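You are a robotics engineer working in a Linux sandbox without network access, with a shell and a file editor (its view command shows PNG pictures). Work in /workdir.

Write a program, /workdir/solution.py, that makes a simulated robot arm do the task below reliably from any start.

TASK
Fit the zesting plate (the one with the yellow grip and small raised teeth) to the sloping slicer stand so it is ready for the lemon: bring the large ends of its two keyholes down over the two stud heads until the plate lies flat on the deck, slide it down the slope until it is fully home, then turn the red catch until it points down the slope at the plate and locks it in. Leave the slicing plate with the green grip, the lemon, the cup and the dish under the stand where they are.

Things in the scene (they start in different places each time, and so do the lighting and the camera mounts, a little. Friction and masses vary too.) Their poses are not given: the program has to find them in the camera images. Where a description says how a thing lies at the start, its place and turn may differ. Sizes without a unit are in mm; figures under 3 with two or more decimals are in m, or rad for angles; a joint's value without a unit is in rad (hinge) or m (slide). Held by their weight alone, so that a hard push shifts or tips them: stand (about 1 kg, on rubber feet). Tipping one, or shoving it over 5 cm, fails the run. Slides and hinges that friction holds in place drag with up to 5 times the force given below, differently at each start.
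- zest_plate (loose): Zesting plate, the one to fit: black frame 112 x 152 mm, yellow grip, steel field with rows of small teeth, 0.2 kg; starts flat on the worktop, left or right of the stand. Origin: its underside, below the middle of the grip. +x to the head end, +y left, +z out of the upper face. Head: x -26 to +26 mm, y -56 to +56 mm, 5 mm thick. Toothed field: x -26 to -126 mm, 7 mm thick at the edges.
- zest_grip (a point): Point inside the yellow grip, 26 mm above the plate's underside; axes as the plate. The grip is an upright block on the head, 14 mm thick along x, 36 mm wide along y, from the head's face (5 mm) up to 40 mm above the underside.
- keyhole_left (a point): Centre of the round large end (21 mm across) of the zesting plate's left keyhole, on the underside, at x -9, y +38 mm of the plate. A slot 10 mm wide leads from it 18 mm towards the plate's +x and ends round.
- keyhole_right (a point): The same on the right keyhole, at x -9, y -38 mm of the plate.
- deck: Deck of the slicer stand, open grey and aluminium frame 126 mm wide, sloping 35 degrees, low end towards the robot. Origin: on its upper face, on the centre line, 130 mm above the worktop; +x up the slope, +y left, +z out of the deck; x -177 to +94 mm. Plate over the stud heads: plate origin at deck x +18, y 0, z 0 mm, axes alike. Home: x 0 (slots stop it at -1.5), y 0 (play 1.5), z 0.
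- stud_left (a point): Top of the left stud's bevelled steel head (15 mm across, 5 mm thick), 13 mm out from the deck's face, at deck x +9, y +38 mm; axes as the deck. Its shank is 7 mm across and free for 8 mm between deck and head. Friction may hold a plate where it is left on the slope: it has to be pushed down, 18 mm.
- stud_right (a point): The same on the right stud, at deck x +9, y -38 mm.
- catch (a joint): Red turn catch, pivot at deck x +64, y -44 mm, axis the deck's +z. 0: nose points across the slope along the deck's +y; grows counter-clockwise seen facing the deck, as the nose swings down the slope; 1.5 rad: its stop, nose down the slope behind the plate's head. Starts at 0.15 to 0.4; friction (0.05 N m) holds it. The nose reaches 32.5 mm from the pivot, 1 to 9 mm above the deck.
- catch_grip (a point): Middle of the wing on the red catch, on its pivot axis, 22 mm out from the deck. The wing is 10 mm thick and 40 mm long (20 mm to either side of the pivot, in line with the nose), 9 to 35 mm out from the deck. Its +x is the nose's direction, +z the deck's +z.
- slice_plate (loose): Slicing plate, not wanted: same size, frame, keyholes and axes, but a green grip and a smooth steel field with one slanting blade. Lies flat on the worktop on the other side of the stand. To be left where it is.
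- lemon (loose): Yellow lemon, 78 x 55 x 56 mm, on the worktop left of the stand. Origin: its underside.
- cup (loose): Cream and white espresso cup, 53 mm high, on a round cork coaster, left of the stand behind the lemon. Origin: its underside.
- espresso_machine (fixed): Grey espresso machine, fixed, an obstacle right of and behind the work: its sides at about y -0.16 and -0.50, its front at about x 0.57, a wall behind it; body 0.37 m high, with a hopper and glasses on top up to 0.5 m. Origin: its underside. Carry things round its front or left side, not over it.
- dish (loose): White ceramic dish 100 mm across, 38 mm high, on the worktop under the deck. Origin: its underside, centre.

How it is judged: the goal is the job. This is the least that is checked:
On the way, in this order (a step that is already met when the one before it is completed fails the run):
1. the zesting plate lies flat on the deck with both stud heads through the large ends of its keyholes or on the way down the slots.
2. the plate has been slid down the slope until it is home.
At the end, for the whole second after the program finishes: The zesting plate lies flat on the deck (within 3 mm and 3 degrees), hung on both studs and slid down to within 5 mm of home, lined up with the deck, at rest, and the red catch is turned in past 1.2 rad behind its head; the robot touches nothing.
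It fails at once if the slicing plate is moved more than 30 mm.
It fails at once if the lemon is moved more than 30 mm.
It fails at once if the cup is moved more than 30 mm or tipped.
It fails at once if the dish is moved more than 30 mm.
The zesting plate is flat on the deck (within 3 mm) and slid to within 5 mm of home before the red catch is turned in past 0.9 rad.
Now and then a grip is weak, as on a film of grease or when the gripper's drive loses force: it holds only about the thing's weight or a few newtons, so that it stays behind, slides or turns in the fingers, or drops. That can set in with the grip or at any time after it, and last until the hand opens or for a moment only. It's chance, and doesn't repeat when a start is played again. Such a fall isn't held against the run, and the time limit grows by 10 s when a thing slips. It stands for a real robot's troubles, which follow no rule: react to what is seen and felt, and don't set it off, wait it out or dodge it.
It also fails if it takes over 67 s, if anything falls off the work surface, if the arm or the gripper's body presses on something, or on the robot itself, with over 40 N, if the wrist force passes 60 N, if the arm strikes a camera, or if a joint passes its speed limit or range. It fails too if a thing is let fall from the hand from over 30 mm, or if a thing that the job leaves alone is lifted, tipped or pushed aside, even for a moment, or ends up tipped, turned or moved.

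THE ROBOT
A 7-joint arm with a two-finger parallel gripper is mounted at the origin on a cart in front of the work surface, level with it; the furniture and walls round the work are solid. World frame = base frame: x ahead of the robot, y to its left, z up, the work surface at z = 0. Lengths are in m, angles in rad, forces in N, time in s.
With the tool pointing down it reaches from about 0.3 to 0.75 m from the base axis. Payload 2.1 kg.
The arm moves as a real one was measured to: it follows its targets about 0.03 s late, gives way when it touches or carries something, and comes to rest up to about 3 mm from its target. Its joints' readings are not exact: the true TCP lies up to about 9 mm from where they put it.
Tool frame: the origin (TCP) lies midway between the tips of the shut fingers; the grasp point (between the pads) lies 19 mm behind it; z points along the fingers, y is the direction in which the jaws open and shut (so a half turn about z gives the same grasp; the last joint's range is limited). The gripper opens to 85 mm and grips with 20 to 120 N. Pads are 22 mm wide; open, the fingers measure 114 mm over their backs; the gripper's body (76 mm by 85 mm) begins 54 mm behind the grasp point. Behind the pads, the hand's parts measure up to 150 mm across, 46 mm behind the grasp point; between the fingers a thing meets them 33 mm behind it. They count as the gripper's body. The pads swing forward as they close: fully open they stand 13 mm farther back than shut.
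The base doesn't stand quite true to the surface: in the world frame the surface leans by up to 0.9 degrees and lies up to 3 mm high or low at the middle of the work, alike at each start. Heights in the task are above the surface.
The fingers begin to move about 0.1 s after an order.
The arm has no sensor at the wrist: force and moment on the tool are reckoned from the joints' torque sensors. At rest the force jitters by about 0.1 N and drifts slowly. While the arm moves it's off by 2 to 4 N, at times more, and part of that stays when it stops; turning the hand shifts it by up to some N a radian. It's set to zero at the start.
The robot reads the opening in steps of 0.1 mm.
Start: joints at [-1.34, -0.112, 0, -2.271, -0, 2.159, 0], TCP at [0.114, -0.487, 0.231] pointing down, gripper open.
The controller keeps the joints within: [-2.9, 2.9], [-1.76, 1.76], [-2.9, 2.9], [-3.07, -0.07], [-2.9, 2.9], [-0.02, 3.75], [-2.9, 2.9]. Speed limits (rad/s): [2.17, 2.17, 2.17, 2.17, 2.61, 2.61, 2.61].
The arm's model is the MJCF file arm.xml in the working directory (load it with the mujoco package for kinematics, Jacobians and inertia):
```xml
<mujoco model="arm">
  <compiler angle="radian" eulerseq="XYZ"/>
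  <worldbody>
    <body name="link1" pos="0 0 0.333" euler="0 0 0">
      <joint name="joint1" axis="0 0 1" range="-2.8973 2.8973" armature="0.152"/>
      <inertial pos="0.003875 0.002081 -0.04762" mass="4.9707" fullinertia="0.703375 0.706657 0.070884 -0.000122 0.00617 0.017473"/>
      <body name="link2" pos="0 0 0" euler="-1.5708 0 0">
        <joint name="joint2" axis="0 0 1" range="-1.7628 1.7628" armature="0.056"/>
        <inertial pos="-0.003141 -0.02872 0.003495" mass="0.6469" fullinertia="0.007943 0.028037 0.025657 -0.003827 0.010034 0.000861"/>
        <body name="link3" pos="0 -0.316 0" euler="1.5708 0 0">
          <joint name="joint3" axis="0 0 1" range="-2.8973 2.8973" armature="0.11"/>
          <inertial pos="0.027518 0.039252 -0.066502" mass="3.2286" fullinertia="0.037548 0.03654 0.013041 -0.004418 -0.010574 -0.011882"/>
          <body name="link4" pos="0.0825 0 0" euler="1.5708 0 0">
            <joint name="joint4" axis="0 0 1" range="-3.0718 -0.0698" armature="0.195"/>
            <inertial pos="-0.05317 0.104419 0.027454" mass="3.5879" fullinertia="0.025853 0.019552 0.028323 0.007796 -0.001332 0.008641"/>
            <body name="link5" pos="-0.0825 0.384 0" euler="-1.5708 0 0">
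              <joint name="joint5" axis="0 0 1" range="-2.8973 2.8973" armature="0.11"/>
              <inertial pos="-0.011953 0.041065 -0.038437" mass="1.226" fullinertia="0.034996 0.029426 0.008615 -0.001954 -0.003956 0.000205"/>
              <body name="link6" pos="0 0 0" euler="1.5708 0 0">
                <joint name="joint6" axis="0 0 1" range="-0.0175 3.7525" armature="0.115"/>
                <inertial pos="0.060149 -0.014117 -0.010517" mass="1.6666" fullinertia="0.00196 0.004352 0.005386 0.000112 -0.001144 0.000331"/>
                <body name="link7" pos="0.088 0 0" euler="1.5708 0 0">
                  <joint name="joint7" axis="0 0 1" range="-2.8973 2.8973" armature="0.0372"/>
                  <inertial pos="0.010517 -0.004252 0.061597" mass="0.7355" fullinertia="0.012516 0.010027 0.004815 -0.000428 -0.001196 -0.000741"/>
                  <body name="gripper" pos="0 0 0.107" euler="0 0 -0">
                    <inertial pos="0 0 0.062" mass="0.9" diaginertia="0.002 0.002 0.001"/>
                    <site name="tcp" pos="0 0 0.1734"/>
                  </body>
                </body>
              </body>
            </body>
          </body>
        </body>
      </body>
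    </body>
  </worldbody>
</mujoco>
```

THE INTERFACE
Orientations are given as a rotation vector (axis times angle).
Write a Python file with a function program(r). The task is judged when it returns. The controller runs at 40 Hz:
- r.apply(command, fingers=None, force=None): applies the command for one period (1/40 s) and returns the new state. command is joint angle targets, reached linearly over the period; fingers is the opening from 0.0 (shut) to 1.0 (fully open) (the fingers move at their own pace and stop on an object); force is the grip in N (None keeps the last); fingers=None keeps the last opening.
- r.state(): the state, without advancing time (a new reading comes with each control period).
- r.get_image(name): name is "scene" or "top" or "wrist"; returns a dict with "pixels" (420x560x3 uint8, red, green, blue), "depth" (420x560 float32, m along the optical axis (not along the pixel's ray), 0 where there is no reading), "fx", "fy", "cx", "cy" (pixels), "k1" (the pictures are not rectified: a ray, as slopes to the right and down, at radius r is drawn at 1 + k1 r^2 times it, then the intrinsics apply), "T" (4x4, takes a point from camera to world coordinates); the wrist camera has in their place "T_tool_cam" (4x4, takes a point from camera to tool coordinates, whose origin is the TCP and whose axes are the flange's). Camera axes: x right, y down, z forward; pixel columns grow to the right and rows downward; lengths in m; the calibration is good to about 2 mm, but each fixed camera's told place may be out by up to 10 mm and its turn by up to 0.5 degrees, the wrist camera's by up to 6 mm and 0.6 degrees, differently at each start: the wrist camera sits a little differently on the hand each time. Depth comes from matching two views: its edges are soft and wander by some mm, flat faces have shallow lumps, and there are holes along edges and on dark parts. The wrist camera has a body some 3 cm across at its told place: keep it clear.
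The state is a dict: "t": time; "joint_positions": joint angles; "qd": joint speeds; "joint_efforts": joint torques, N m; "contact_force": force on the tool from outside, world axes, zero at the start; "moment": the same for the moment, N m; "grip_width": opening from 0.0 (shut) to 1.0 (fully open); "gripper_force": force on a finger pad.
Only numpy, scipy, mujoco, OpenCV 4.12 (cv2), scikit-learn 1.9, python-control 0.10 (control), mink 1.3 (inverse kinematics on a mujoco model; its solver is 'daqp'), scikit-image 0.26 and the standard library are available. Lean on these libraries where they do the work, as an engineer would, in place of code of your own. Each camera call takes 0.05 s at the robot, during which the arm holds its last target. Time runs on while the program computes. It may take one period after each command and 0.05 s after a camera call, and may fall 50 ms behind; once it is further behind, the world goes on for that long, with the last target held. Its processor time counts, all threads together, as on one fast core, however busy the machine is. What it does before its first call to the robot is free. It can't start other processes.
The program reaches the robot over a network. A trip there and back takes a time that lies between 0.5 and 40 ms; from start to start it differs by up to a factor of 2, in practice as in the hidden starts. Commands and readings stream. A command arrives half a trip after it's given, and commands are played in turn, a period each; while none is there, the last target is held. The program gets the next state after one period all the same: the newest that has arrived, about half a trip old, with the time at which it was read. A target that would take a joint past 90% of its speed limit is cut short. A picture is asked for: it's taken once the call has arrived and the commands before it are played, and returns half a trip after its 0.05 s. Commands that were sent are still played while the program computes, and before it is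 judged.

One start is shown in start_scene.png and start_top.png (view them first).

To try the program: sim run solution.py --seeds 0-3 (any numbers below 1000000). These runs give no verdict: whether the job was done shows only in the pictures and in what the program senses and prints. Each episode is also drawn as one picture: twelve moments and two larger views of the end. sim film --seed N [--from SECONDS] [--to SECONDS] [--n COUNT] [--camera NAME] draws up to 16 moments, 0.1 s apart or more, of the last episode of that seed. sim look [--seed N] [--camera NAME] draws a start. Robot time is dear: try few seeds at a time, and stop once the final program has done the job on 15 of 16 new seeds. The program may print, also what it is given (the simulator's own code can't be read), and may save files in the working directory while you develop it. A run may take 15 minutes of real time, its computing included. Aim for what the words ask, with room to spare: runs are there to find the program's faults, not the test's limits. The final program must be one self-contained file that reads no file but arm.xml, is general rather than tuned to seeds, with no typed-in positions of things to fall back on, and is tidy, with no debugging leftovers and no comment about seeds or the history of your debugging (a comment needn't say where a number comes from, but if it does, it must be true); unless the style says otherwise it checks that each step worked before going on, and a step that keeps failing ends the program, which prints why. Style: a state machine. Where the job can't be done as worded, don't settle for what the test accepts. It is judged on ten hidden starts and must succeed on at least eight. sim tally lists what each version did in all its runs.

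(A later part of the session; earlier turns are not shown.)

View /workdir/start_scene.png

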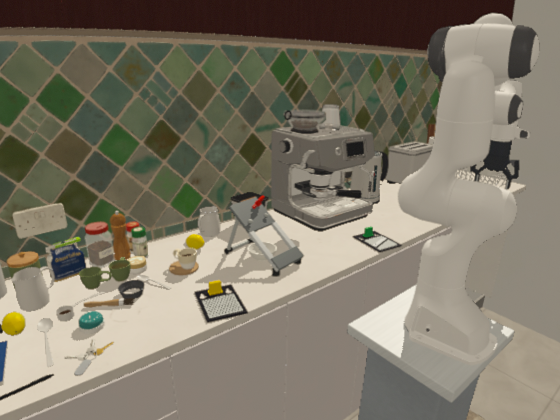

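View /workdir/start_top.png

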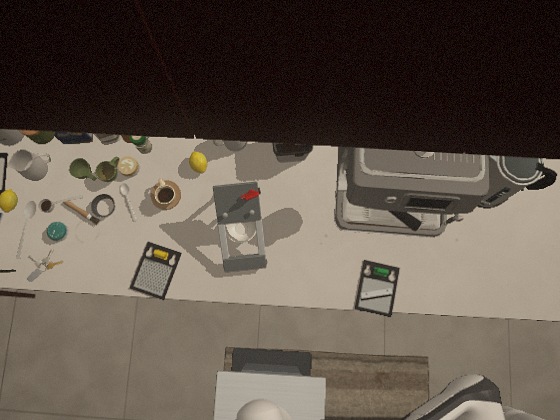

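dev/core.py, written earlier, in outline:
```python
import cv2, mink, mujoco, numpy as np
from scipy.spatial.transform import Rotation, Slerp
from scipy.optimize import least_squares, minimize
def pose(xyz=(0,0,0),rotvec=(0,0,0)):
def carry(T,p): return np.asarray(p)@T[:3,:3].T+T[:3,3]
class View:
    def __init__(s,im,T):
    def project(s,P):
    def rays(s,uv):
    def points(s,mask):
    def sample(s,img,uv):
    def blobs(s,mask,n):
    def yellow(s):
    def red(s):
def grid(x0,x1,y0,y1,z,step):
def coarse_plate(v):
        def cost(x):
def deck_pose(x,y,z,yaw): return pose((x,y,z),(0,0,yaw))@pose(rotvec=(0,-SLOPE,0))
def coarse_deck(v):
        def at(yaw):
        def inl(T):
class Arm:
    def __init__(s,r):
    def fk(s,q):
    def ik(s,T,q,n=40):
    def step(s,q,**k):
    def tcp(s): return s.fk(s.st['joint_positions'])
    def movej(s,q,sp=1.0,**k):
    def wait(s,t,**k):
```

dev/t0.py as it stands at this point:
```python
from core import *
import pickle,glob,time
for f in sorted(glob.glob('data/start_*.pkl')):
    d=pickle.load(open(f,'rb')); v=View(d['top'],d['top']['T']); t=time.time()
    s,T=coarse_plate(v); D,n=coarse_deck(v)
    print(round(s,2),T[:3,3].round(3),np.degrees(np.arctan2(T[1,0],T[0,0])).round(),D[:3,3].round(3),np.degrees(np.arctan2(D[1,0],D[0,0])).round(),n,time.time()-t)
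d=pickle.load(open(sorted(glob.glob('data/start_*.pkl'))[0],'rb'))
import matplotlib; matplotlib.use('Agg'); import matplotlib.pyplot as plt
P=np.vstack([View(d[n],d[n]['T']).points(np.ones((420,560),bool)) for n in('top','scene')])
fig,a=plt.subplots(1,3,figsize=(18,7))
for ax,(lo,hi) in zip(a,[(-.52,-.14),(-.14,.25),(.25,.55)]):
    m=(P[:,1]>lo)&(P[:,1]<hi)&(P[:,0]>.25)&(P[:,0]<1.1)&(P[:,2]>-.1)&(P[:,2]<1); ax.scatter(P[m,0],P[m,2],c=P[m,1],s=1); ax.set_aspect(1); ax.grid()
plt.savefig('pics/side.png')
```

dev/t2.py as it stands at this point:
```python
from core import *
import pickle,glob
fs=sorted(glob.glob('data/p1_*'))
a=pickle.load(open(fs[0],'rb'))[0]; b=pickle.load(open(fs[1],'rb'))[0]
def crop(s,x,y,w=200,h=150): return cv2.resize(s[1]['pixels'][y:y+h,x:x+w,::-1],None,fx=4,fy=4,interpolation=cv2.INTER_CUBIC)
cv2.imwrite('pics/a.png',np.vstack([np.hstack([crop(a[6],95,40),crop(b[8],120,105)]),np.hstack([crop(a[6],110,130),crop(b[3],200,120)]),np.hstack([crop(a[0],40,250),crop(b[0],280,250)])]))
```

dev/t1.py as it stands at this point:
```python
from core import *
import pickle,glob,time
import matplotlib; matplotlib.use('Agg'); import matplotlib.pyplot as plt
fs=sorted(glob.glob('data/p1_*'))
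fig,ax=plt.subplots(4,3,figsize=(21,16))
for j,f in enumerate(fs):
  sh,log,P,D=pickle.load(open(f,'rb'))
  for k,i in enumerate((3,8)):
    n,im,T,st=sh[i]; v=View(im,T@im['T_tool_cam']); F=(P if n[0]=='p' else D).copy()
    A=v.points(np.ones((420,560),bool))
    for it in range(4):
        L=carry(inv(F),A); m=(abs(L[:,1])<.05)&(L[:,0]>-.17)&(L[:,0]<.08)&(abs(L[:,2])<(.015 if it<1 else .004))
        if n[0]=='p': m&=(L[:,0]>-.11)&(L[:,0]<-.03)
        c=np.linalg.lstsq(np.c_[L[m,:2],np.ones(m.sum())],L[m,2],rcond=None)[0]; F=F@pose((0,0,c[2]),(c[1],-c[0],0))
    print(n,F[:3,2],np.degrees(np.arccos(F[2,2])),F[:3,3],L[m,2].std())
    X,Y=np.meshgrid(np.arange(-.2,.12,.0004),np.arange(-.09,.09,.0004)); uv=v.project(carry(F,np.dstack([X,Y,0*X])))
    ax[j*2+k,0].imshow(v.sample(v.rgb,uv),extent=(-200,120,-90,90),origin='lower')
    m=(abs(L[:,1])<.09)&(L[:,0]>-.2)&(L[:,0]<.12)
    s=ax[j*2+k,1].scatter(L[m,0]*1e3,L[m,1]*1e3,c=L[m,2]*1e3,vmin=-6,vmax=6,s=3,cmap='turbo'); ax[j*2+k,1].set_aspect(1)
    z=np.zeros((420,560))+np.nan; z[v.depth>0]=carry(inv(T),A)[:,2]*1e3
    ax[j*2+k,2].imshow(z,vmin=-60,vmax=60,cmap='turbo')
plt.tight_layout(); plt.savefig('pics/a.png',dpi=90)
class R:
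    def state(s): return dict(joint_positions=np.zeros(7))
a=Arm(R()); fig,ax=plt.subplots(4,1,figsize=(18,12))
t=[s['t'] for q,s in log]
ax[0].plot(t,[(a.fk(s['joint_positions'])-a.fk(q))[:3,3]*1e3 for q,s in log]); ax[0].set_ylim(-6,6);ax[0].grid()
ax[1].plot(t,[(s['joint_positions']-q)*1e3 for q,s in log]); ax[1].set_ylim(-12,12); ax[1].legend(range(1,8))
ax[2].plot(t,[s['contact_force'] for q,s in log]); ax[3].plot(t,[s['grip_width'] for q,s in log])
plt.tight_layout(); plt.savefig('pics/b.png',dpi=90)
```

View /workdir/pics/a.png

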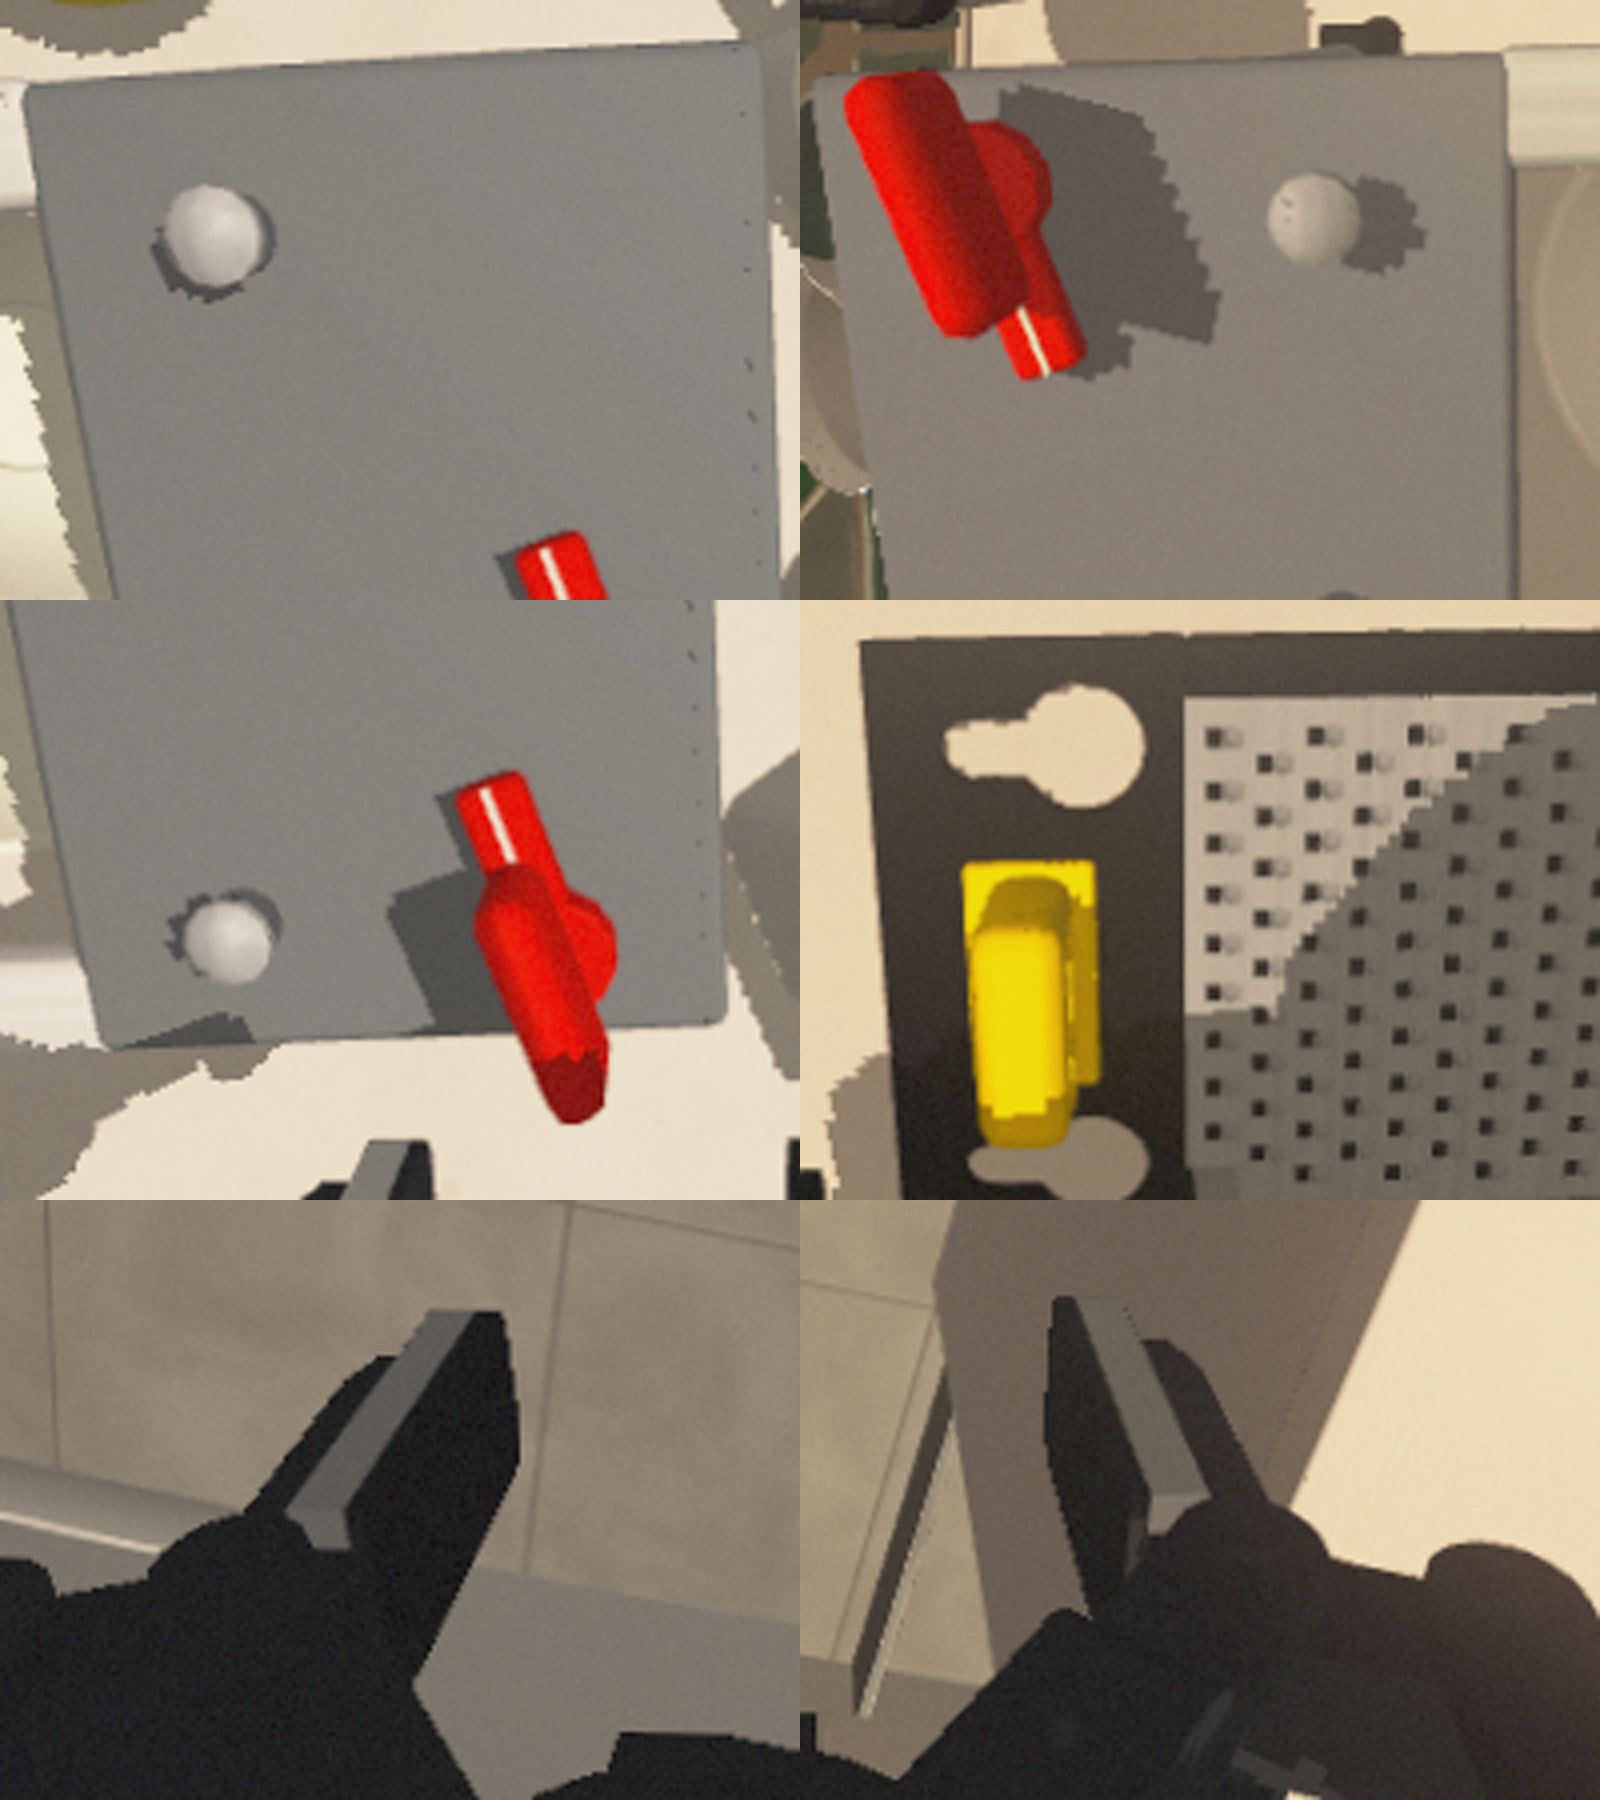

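```bash
cd /workdir; cat > dev/vis.py <<'E'
from core import *
from dataclasses import dataclass
def line(a,b,normal,low,sign=0,step=3.):
    a,b=np.array(a,float),np.array(b,float); n=max(2,int(np.linalg.norm(b-a)/step)+1)
    return np.c_[np.linspace(a,b,n)*MM,np.tile(normal,(n,1)),np.tile((b-a)/np.linalg.norm(b-a),(n,1)),np.full(n,low*MM),np.full(n,sign)]
def arc(centre,radius,low,sign,hole=False,span=(0,360),n=28):
    a=np.radians(np.linspace(*span,n,endpoint=False)); d=np.c_[np.cos(a),np.sin(a),0*a]
    return np.c_[(centre+radius*d)*MM,-d if hole else d,np.cross([0,0,1],d),np.full(n,low*MM),np.full(n,sign)]
X,Y,Z=np.eye(3)
PLATE_E=np.vstack([line((26,-53,5),(26,53,5),X,0,1),line((-126,-53,7),(-126,53,7),-X,0,1),
  line((-26,-43,5),(-26,43,5),-X,5,1),line((-116,-43,7),(-116,43,7),X,5,1)]+
  [e for s in(1,-1) for e in(line((-23,56*s,5),(23,56*s,5),s*Y,0,1),line((-123,56*s,7),(-29,56*s,7),s*Y,0,1),line((-113,46*s,7),(-29,46*s,7),-s*Y,5,1),
   arc((-9,38*s,5),10.5,0,1,True,(45,325)))])
PLATE_F=np.vstack([grid(-108,-30,-39,39,5,6),grid(17,22,-50,50,5,5)])
DECK_E=np.vstack([line((94,-58,-1),(94,58,-1),X,-6),line((-22,-40,-1),(-22,40,-1),-X,-6),line((-177,-58,-1),(-177,58,-1),-X,-6),line((-132,-40,-1),(-132,40,-1),X,-6)]+
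  [e for s in(1,-1) for e in(line((-18,63*s,-1),(90,63*s,-1),s*Y,-6),line((-173,63*s,-1),(-136,63*s,-1),s*Y,-6),arc((9,38*s,10),7.5,8,-1))])
DECK_F=np.vstack([grid(-14,86,-55,55,0,5),grid(-169,-140,-55,55,0,7)])
DECK_F=DECK_F[(np.hypot(DECK_F[:,0]-.009,abs(DECK_F[:,1])-.038)>.016)&(np.hypot(DECK_F[:,0]-.064,DECK_F[:,1]+.044)>.038)]
PAD_E=np.vstack([e for s in(1,-1) for e in(line((-8,42.5*s,-13),(8,42.5*s,-13),Z,-13,1,1),line((11,42.5*s,-17),(11,42.5*s,-40),X,np.nan,1,1.5),line((-11,42.5*s,-17),(-11,42.5*s,-45),-X,np.nan,1,1.5),line((-11,43*s,-13),(-11,48*s,-13),Z,-13,1,.7))])
def fit(v,T,edges,faces,reaches=(8,4,2,2),prior=(.02,.2),dbg=None,hidden=None):
    T0=T; sig=np.repeat(prior,3)
    for reach in reaches:
        eye=carry(inv(T),v.T[:3,3]); P=edges[:,:3].copy()
        wall=(((eye-P)*edges[:,3:6]).sum(1)>0)&np.isfinite(edges[:,9]); P[wall,2]=edges[wall,9]
        W=carry(T,P); uv=v.project(W); t=v.project(carry(T,P+edges[:,6:9]*MM))-uv
        n=np.c_[-t[:,1],t[:,0]]/np.linalg.norm(t,axis=1)[:,None]
        n*=np.sign(((v.project(carry(T,P+edges[:,3:6]*MM))-uv)*n).sum(1))[:,None]
        z=(W-v.T[:3,3])@v.T[:3,2]
        ok=(uv>reach).all(1)&(uv<np.array([559,419])-reach).all(1)
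        if len(faces):
            near=cv2.erode(np.where(v.depth>0,v.depth,9).astype('f4'),np.ones((5,5)))
            ok&=v.sample(near,uv)>z-.012-reach*z/v.f[0]
        if hidden: ok&=~hidden(W)
        s=np.arange(-reach-1.5,reach+1.51,.5)
        prof=v.sample(v.rgb.astype('f4'),uv[:,None]+s[:,None]*n[:,None]); d=prof[:,3:]-prof[:,:-3]; s=(s[3:]+s[:-3])/2
        g=np.where(edges[:,10:]==0,np.linalg.norm(d,axis=2)/3**.5,d.mean(2)*edges[:,10:])
        k=1+np.argmax((g*np.exp(-.5*(s/(reach+1))**2))[:,1:-1],1); i=np.arange(len(k)); a,b,c=g[i,k-1],g[i,k],g[i,k+1]
        seen=ok.copy(); ok&=(b>6)&(b>=a)&(b>=c); off=s[k]+.25*(a-c)/np.minimum(a-2*b+c,-1e-6)
        tgt=(uv+off[:,None]*n)[ok]; Pk,nk=P[ok],n[ok]
        Q=np.zeros((0,3)); h=np.zeros(0)
        if len(faces):
            fu=np.round(v.project(carry(T,faces))).astype(int); m=(fu>=0).all(1)&(fu<[560,420]).all(1); fu=fu[m]
            dz=v.depth[fu[:,1],fu[:,0]]; Q=v.T[:3,3]+v.rays(fu.astype(float))*dz[:,None]; h=faces[m,2]
            m=abs(carry(inv(T),Q)[:,2]-h)<.002+reach*.001; Q,h=Q[m],h[m]
        def res(x):
            U=T@pose(x[:3],x[3:]); E=inv(T0)@U
            return np.r_[((v.project(carry(U,Pk))-tgt)*nk).sum(1)/(reach/4),(carry(inv(U),Q)[:,2]-h)/(.001*max(1.5,reach/2)),
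               np.r_[E[:3,3],Rotation.from_matrix(E[:3,:3]).as_rotvec()]/sig]
        x=np.zeros(6)
        def r2(x):
            r=res(x); r[:-6]=np.sign(r[:-6])*np.sqrt(np.log1p(r[:-6]**2)); return r
        x=least_squares(r2,x,x_scale=np.repeat([.001,.01],3),max_nfev=8).x; T=T@pose(x[:3],x[3:])
    r=res(x*0); e=r[:ok.sum()]*reach/4
    if dbg is not None: dbg.update(uv=v.project(carry(T,Pk)),tgt=tgt,e=e,idx=np.nonzero(ok)[0],dz=r[ok.sum():-6]*1.5,Q=carry(inv(T),Q))
    return T,(abs(e)<1).sum()/max(seen.sum(),1)
def draw(v,d,sc=2):
    o=cv2.resize(v.rgb[...,::-1],None,fx=sc,fy=sc,interpolation=cv2.INTER_CUBIC)
    for p,e in zip(d['uv'],d['e']): cv2.circle(o,tuple(np.round((p+.5)*sc-.5).astype(int)),1,(0,255,0) if abs(e)<.7 else (255,0,255),-1)
    return o
def show(T): return np.r_[T[:3,3]*1e3,Rotation.from_matrix(T[:3,:3]).as_euler('ZYX',degrees=True)].round(2)
def outline_deck(v,T,band):
    A=v.points(np.ones(v.depth.shape,bool)&(np.indices(v.depth.shape).sum(0)%2==0))
    return T
E
cat > dev/t3.py <<'E'
from vis import *
import pickle,glob,time
np.set_printoptions(suppress=True,linewidth=200)
ims=[];o=[]
for f in sorted(glob.glob('data/start_*')):
    im=pickle.load(open(f,'rb'))['wrist']; v=View(im,im['T_tool_cam']); d={}; t=time.time()
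    T,q=fit(v,np.eye(4),PAD_E,[],(20,10,4,2,2),(.01,1e-4),d); print(show(T),q,time.time()-t,[round(float(d['e'][(d['idx']>=a)&(d['idx']<b)].mean()),2) for a,b in((0,17),(17,33),(33,52),(52,60))]); ims.append(draw(v,d)[480:,100:1000]); o.append(T[:3,3])
print(np.mean(o,0),np.std(o,0))
cv2.imwrite('pics/a.png',np.vstack([np.hstack(ims[i:i+2]) for i in range(0,8,2)]))
ims=[]
for f in sorted(glob.glob('data/p1_*')):
    sh,log,P,D=pickle.load(open(f,'rb'))
    im=sh[0][1]; C,q=fit(View(im,im['T_tool_cam']),np.eye(4),PAD_E,[],(20,10,4,2,2),(.01,1e-4)); C=inv(C)@im['T_tool_cam']
    for n,im,T,st in sh[1:]:
        v=View(im,T@C); d={}; t=time.time()
        if n[0]=='p': P,q=fit(v,P,PLATE_E,PLATE_F,(12,8,4,2,2),dbg=d); U=P
        else: D,q=fit(v,D,DECK_E,DECK_F,(16,12,8,4,2,2),dbg=d); U=D
        print(n,show(U),round(q,2),d['e'].std().round(2),d['dz'].mean().round(2),d['dz'].std().round(2),round(time.time()-t,3))
        if n[0]!='p':
            E=DECK_E[d['idx']]; k=np.c_[E[:,3:5]]; out=[]
            for name,m in dict(top=E[:,0]>.093,m22=abs(E[:,0]+.022)<1e-5,low=E[:,0]<-.176,m132=abs(E[:,0]+.132)<1e-5,L=(E[:,1]>.062)&(E[:,0]>-.1),R=(E[:,1]<-.062)&(E[:,0]>-.1),Ll=(E[:,1]>.062)&(E[:,0]<-.1),Rl=(E[:,1]<-.062)&(E[:,0]<-.1),stud=E[:,10]<0).items():
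                out.append(f"{name}:{np.median(d['e'][m]) if m.any() else np.nan:.2f}")
            print('     ',*out,'lowz',np.median(d['dz'][d['Q'][:,0]<-.1]).round(2))
        if n in('p70','d70'): ims.append(draw(v,d)[200:700])
cv2.imwrite('pics/b.png',np.vstack([np.hstack([ims[i],ims[i+3]]) for i in range(3)]))
E
OMP_NUM_THREADS=1 python dev/t3.py 2>&1 | grep -v Warn
```

View /workdir/pics/a.png

View /workdir/pics/b.png

```text
  T,q=fit(v,np.eye(4),PAD_E,[],(20,10,4,2,2),(.01,1e-4),d); print(show(T),q,time.time()-t,[round(float(d['e'][(d['idx']>=a)&(d['idx']<b)].mean()),2) for a,b in((0,17),(17,33),(33,52),(52,60))]); ims.append(draw(v,d)[480:,100:1000]); o.append(T[:3,3])
  ret = ret.dtype.type(ret / rcount)
  return _methods._mean(a, axis=axis, dtype=dtype,
[-2.03  0.13 -4.42  0.    0.    0.  ] 0.475 0.042641639709472656 [0.04, -1.88, -0.11, nan]
[ 0.99  4.41 -2.74  0.    0.    0.  ] 0.5416666666666666 0.04038667678833008 [-0.09, -2.01, -0.15, nan]
[ 2.01 -0.7  -1.3  -0.    0.   -0.  ] 0.525 0.038234710693359375 [0.08, -1.77, -0.01, nan]
[ 1.74 -1.48 -3.87  0.    0.    0.  ] 0.5416666666666666 0.03967785835266113 [-0.05, -2.03, -0.1, nan]
[-6.06 -1.32  0.69 -0.    0.   -0.  ] 0.5166666666666667 0.038865089416503906 [0.15, -1.6, 0.09, nan]
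[-1.68 -1.59 -6.29 -0.    0.   -0.  ] 0.4083333333333333 0.040479183197021484 [0.04, -1.99, -0.05, nan]
[-2.2   0.33  2.76  0.    0.    0.  ] 0.5166666666666667 0.04039621353149414 [-0.04, -2.1, 0.02, nan]
[-1.31  1.95 -3.04  0.    0.    0.  ] 0.49166666666666664 0.03927135467529297 [0.0, -2.07, -0.09, nan]
[-0.00106676  0.00021736 -0.00227563] [0.002479   0.00193391 0.00271676]
p280 [ 447.5  -283.49  -12.62   12.89    0.11    0.7 ] 0.97 0.25 -0.01 0.93 0.064
p130 [ 449.1  -282.88  -11.73   12.94    0.07    0.52] 0.96 0.25 -0.04 0.69 0.048
p70 [ 449.77 -282.65  -11.25   12.93    0.02    0.39] 0.97 0.28 -0.06 0.73 0.049
d160 [622.29 146.62 133.06 -13.31 -33.2    0.58] 0.33 0.94 0.03 0.93 0.067
      top:-0.31 m22:-0.56 low:0.09 m132:1.01 L:0.03 R:-0.04 Ll:-0.10 Rl:-0.06 stud:-0.35 lowz 0.32
d70 [617.24 149.07 131.54 -13.4  -33.31   0.22] 0.33 0.87 -0.17 1.05 0.061
      top:0.03 m22:1.06 low:nan m132:0.11 L:-0.04 R:-0.26 Ll:-0.21 Rl:-0.17 stud:1.55 lowz 0.19
c80 [607.48 150.98 123.13 -13.42 -34.33   0.7 ] 0.8 0.75 0.06 0.72 0.058
      top:-0.44 m22:-1.09 low:nan m132:nan L:0.09 R:0.25 Ll:nan Rl:nan stud:0.45 lowz nan
d160 [610.92 153.87 124.11 -13.28 -34.21   0.15] 0.71 0.77 -0.11 1.04 0.058
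      top:-0.24 m22:-1.76 low:-0.05 m132:nan L:0.23 R:-0.06 Ll:-0.07 Rl:0.10 stud:0.23 lowz 0.37
d70 [610.33 155.   125.82 -13.46 -34.39   0.47] 0.7 0.84 0.01 1.01 0.054
      top:-0.07 m22:-2.22 low:0.06 m132:nan L:0.33 R:-0.06 Ll:-0.06 Rl:0.14 stud:0.30 lowz 0.63
c80 [609.82 154.72 123.96 -13.49 -34.23   1.04] 0.62 0.7 -0.2 0.95 0.06
      top:-0.09 m22:-1.24 low:nan m132:nan L:-0.07 R:-0.26 Ll:-0.00 Rl:0.53 stud:0.41 lowz 0.63
shut [611.09 152.97 123.51 -13.32 -34.14   0.14] 0.73 0.73 -0.09 0.95 0.056
      top:-0.29 m22:-1.69 low:-0.05 m132:nan L:0.22 R:-0.03 Ll:-0.04 Rl:0.16 stud:0.21 lowz 0.34
p280 [444.61 370.95  -5.69  -5.04  -0.29  -0.24] 0.98 0.23 0.09 0.88 0.043
p130 [444.54 370.8   -5.35  -5.11  -0.41   0.06] 0.97 0.24 0.22 0.75 0.039
p70 [444.53 370.83  -5.25  -5.1   -0.39   0.28] 0.97 0.28 0.28 0.67 0.042
d160 [627.05  68.75 123.42  13.51 -33.74   0.73] 0.54 0.97 0.01 1.08 0.061
      top:-0.10 m22:-1.43 low:0.17 m132:nan L:0.05 R:0.50 Ll:0.02 Rl:0.06 stud:0.74 lowz 0.83
d70 [627.39  69.28 124.28  13.62 -33.96   0.12] 0.66 0.72 0.25 1.06 0.059
      top:0.04 m22:-1.63 low:0.13 m132:-2.44 L:-0.06 R:0.35 Ll:0.17 Rl:-0.03 stud:0.43 lowz 1.49
c80 [627.13  69.11 123.88  13.47 -34.07   1.17] 0.81 0.55 -0.0 0.92 0.061
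      top:-0.22 m22:-0.36 low:nan m132:nan L:0.14 R:0.43 Ll:nan Rl:-0.60 stud:0.48 lowz 2.33
d160 [626.97  72.8  123.64  13.41 -33.97   0.5 ] 0.73 0.63 0.22 1.03 0.058
      top:0.28 m22:0.01 low:0.07 m132:-2.30 L:0.29 R:0.37 Ll:-0.02 Rl:0.07 stud:0.77 lowz 0.69
d70 [626.45  72.95 124.47  13.48 -33.99   0.29] 0.54 0.94 -0.12 0.99 0.055
      top:-0.19 m22:-2.02 low:-0.20 m132:-1.21 L:0.20 R:0.24 Ll:0.10 Rl:-0.39 stud:0.55 lowz 0.33
c80 [626.17  73.08 124.6   13.15 -34.19   0.47] 0.67 0.71 -0.02 1.04 0.055
      top:-0.00 m22:-0.69 low:0.31 m132:1.28 L:-0.07 R:-0.37 Ll:0.08 Rl:0.35 stud:0.85 lowz 1.05
shut [626.94  72.83 123.7   13.43 -33.96   0.44] 0.77 0.71 0.13 0.97 0.06
      top:0.07 m22:-0.04 low:0.08 m132:-2.46 L:0.26 R:0.30 Ll:0.01 Rl:-0.14 stud:0.66 lowz 0.77
```

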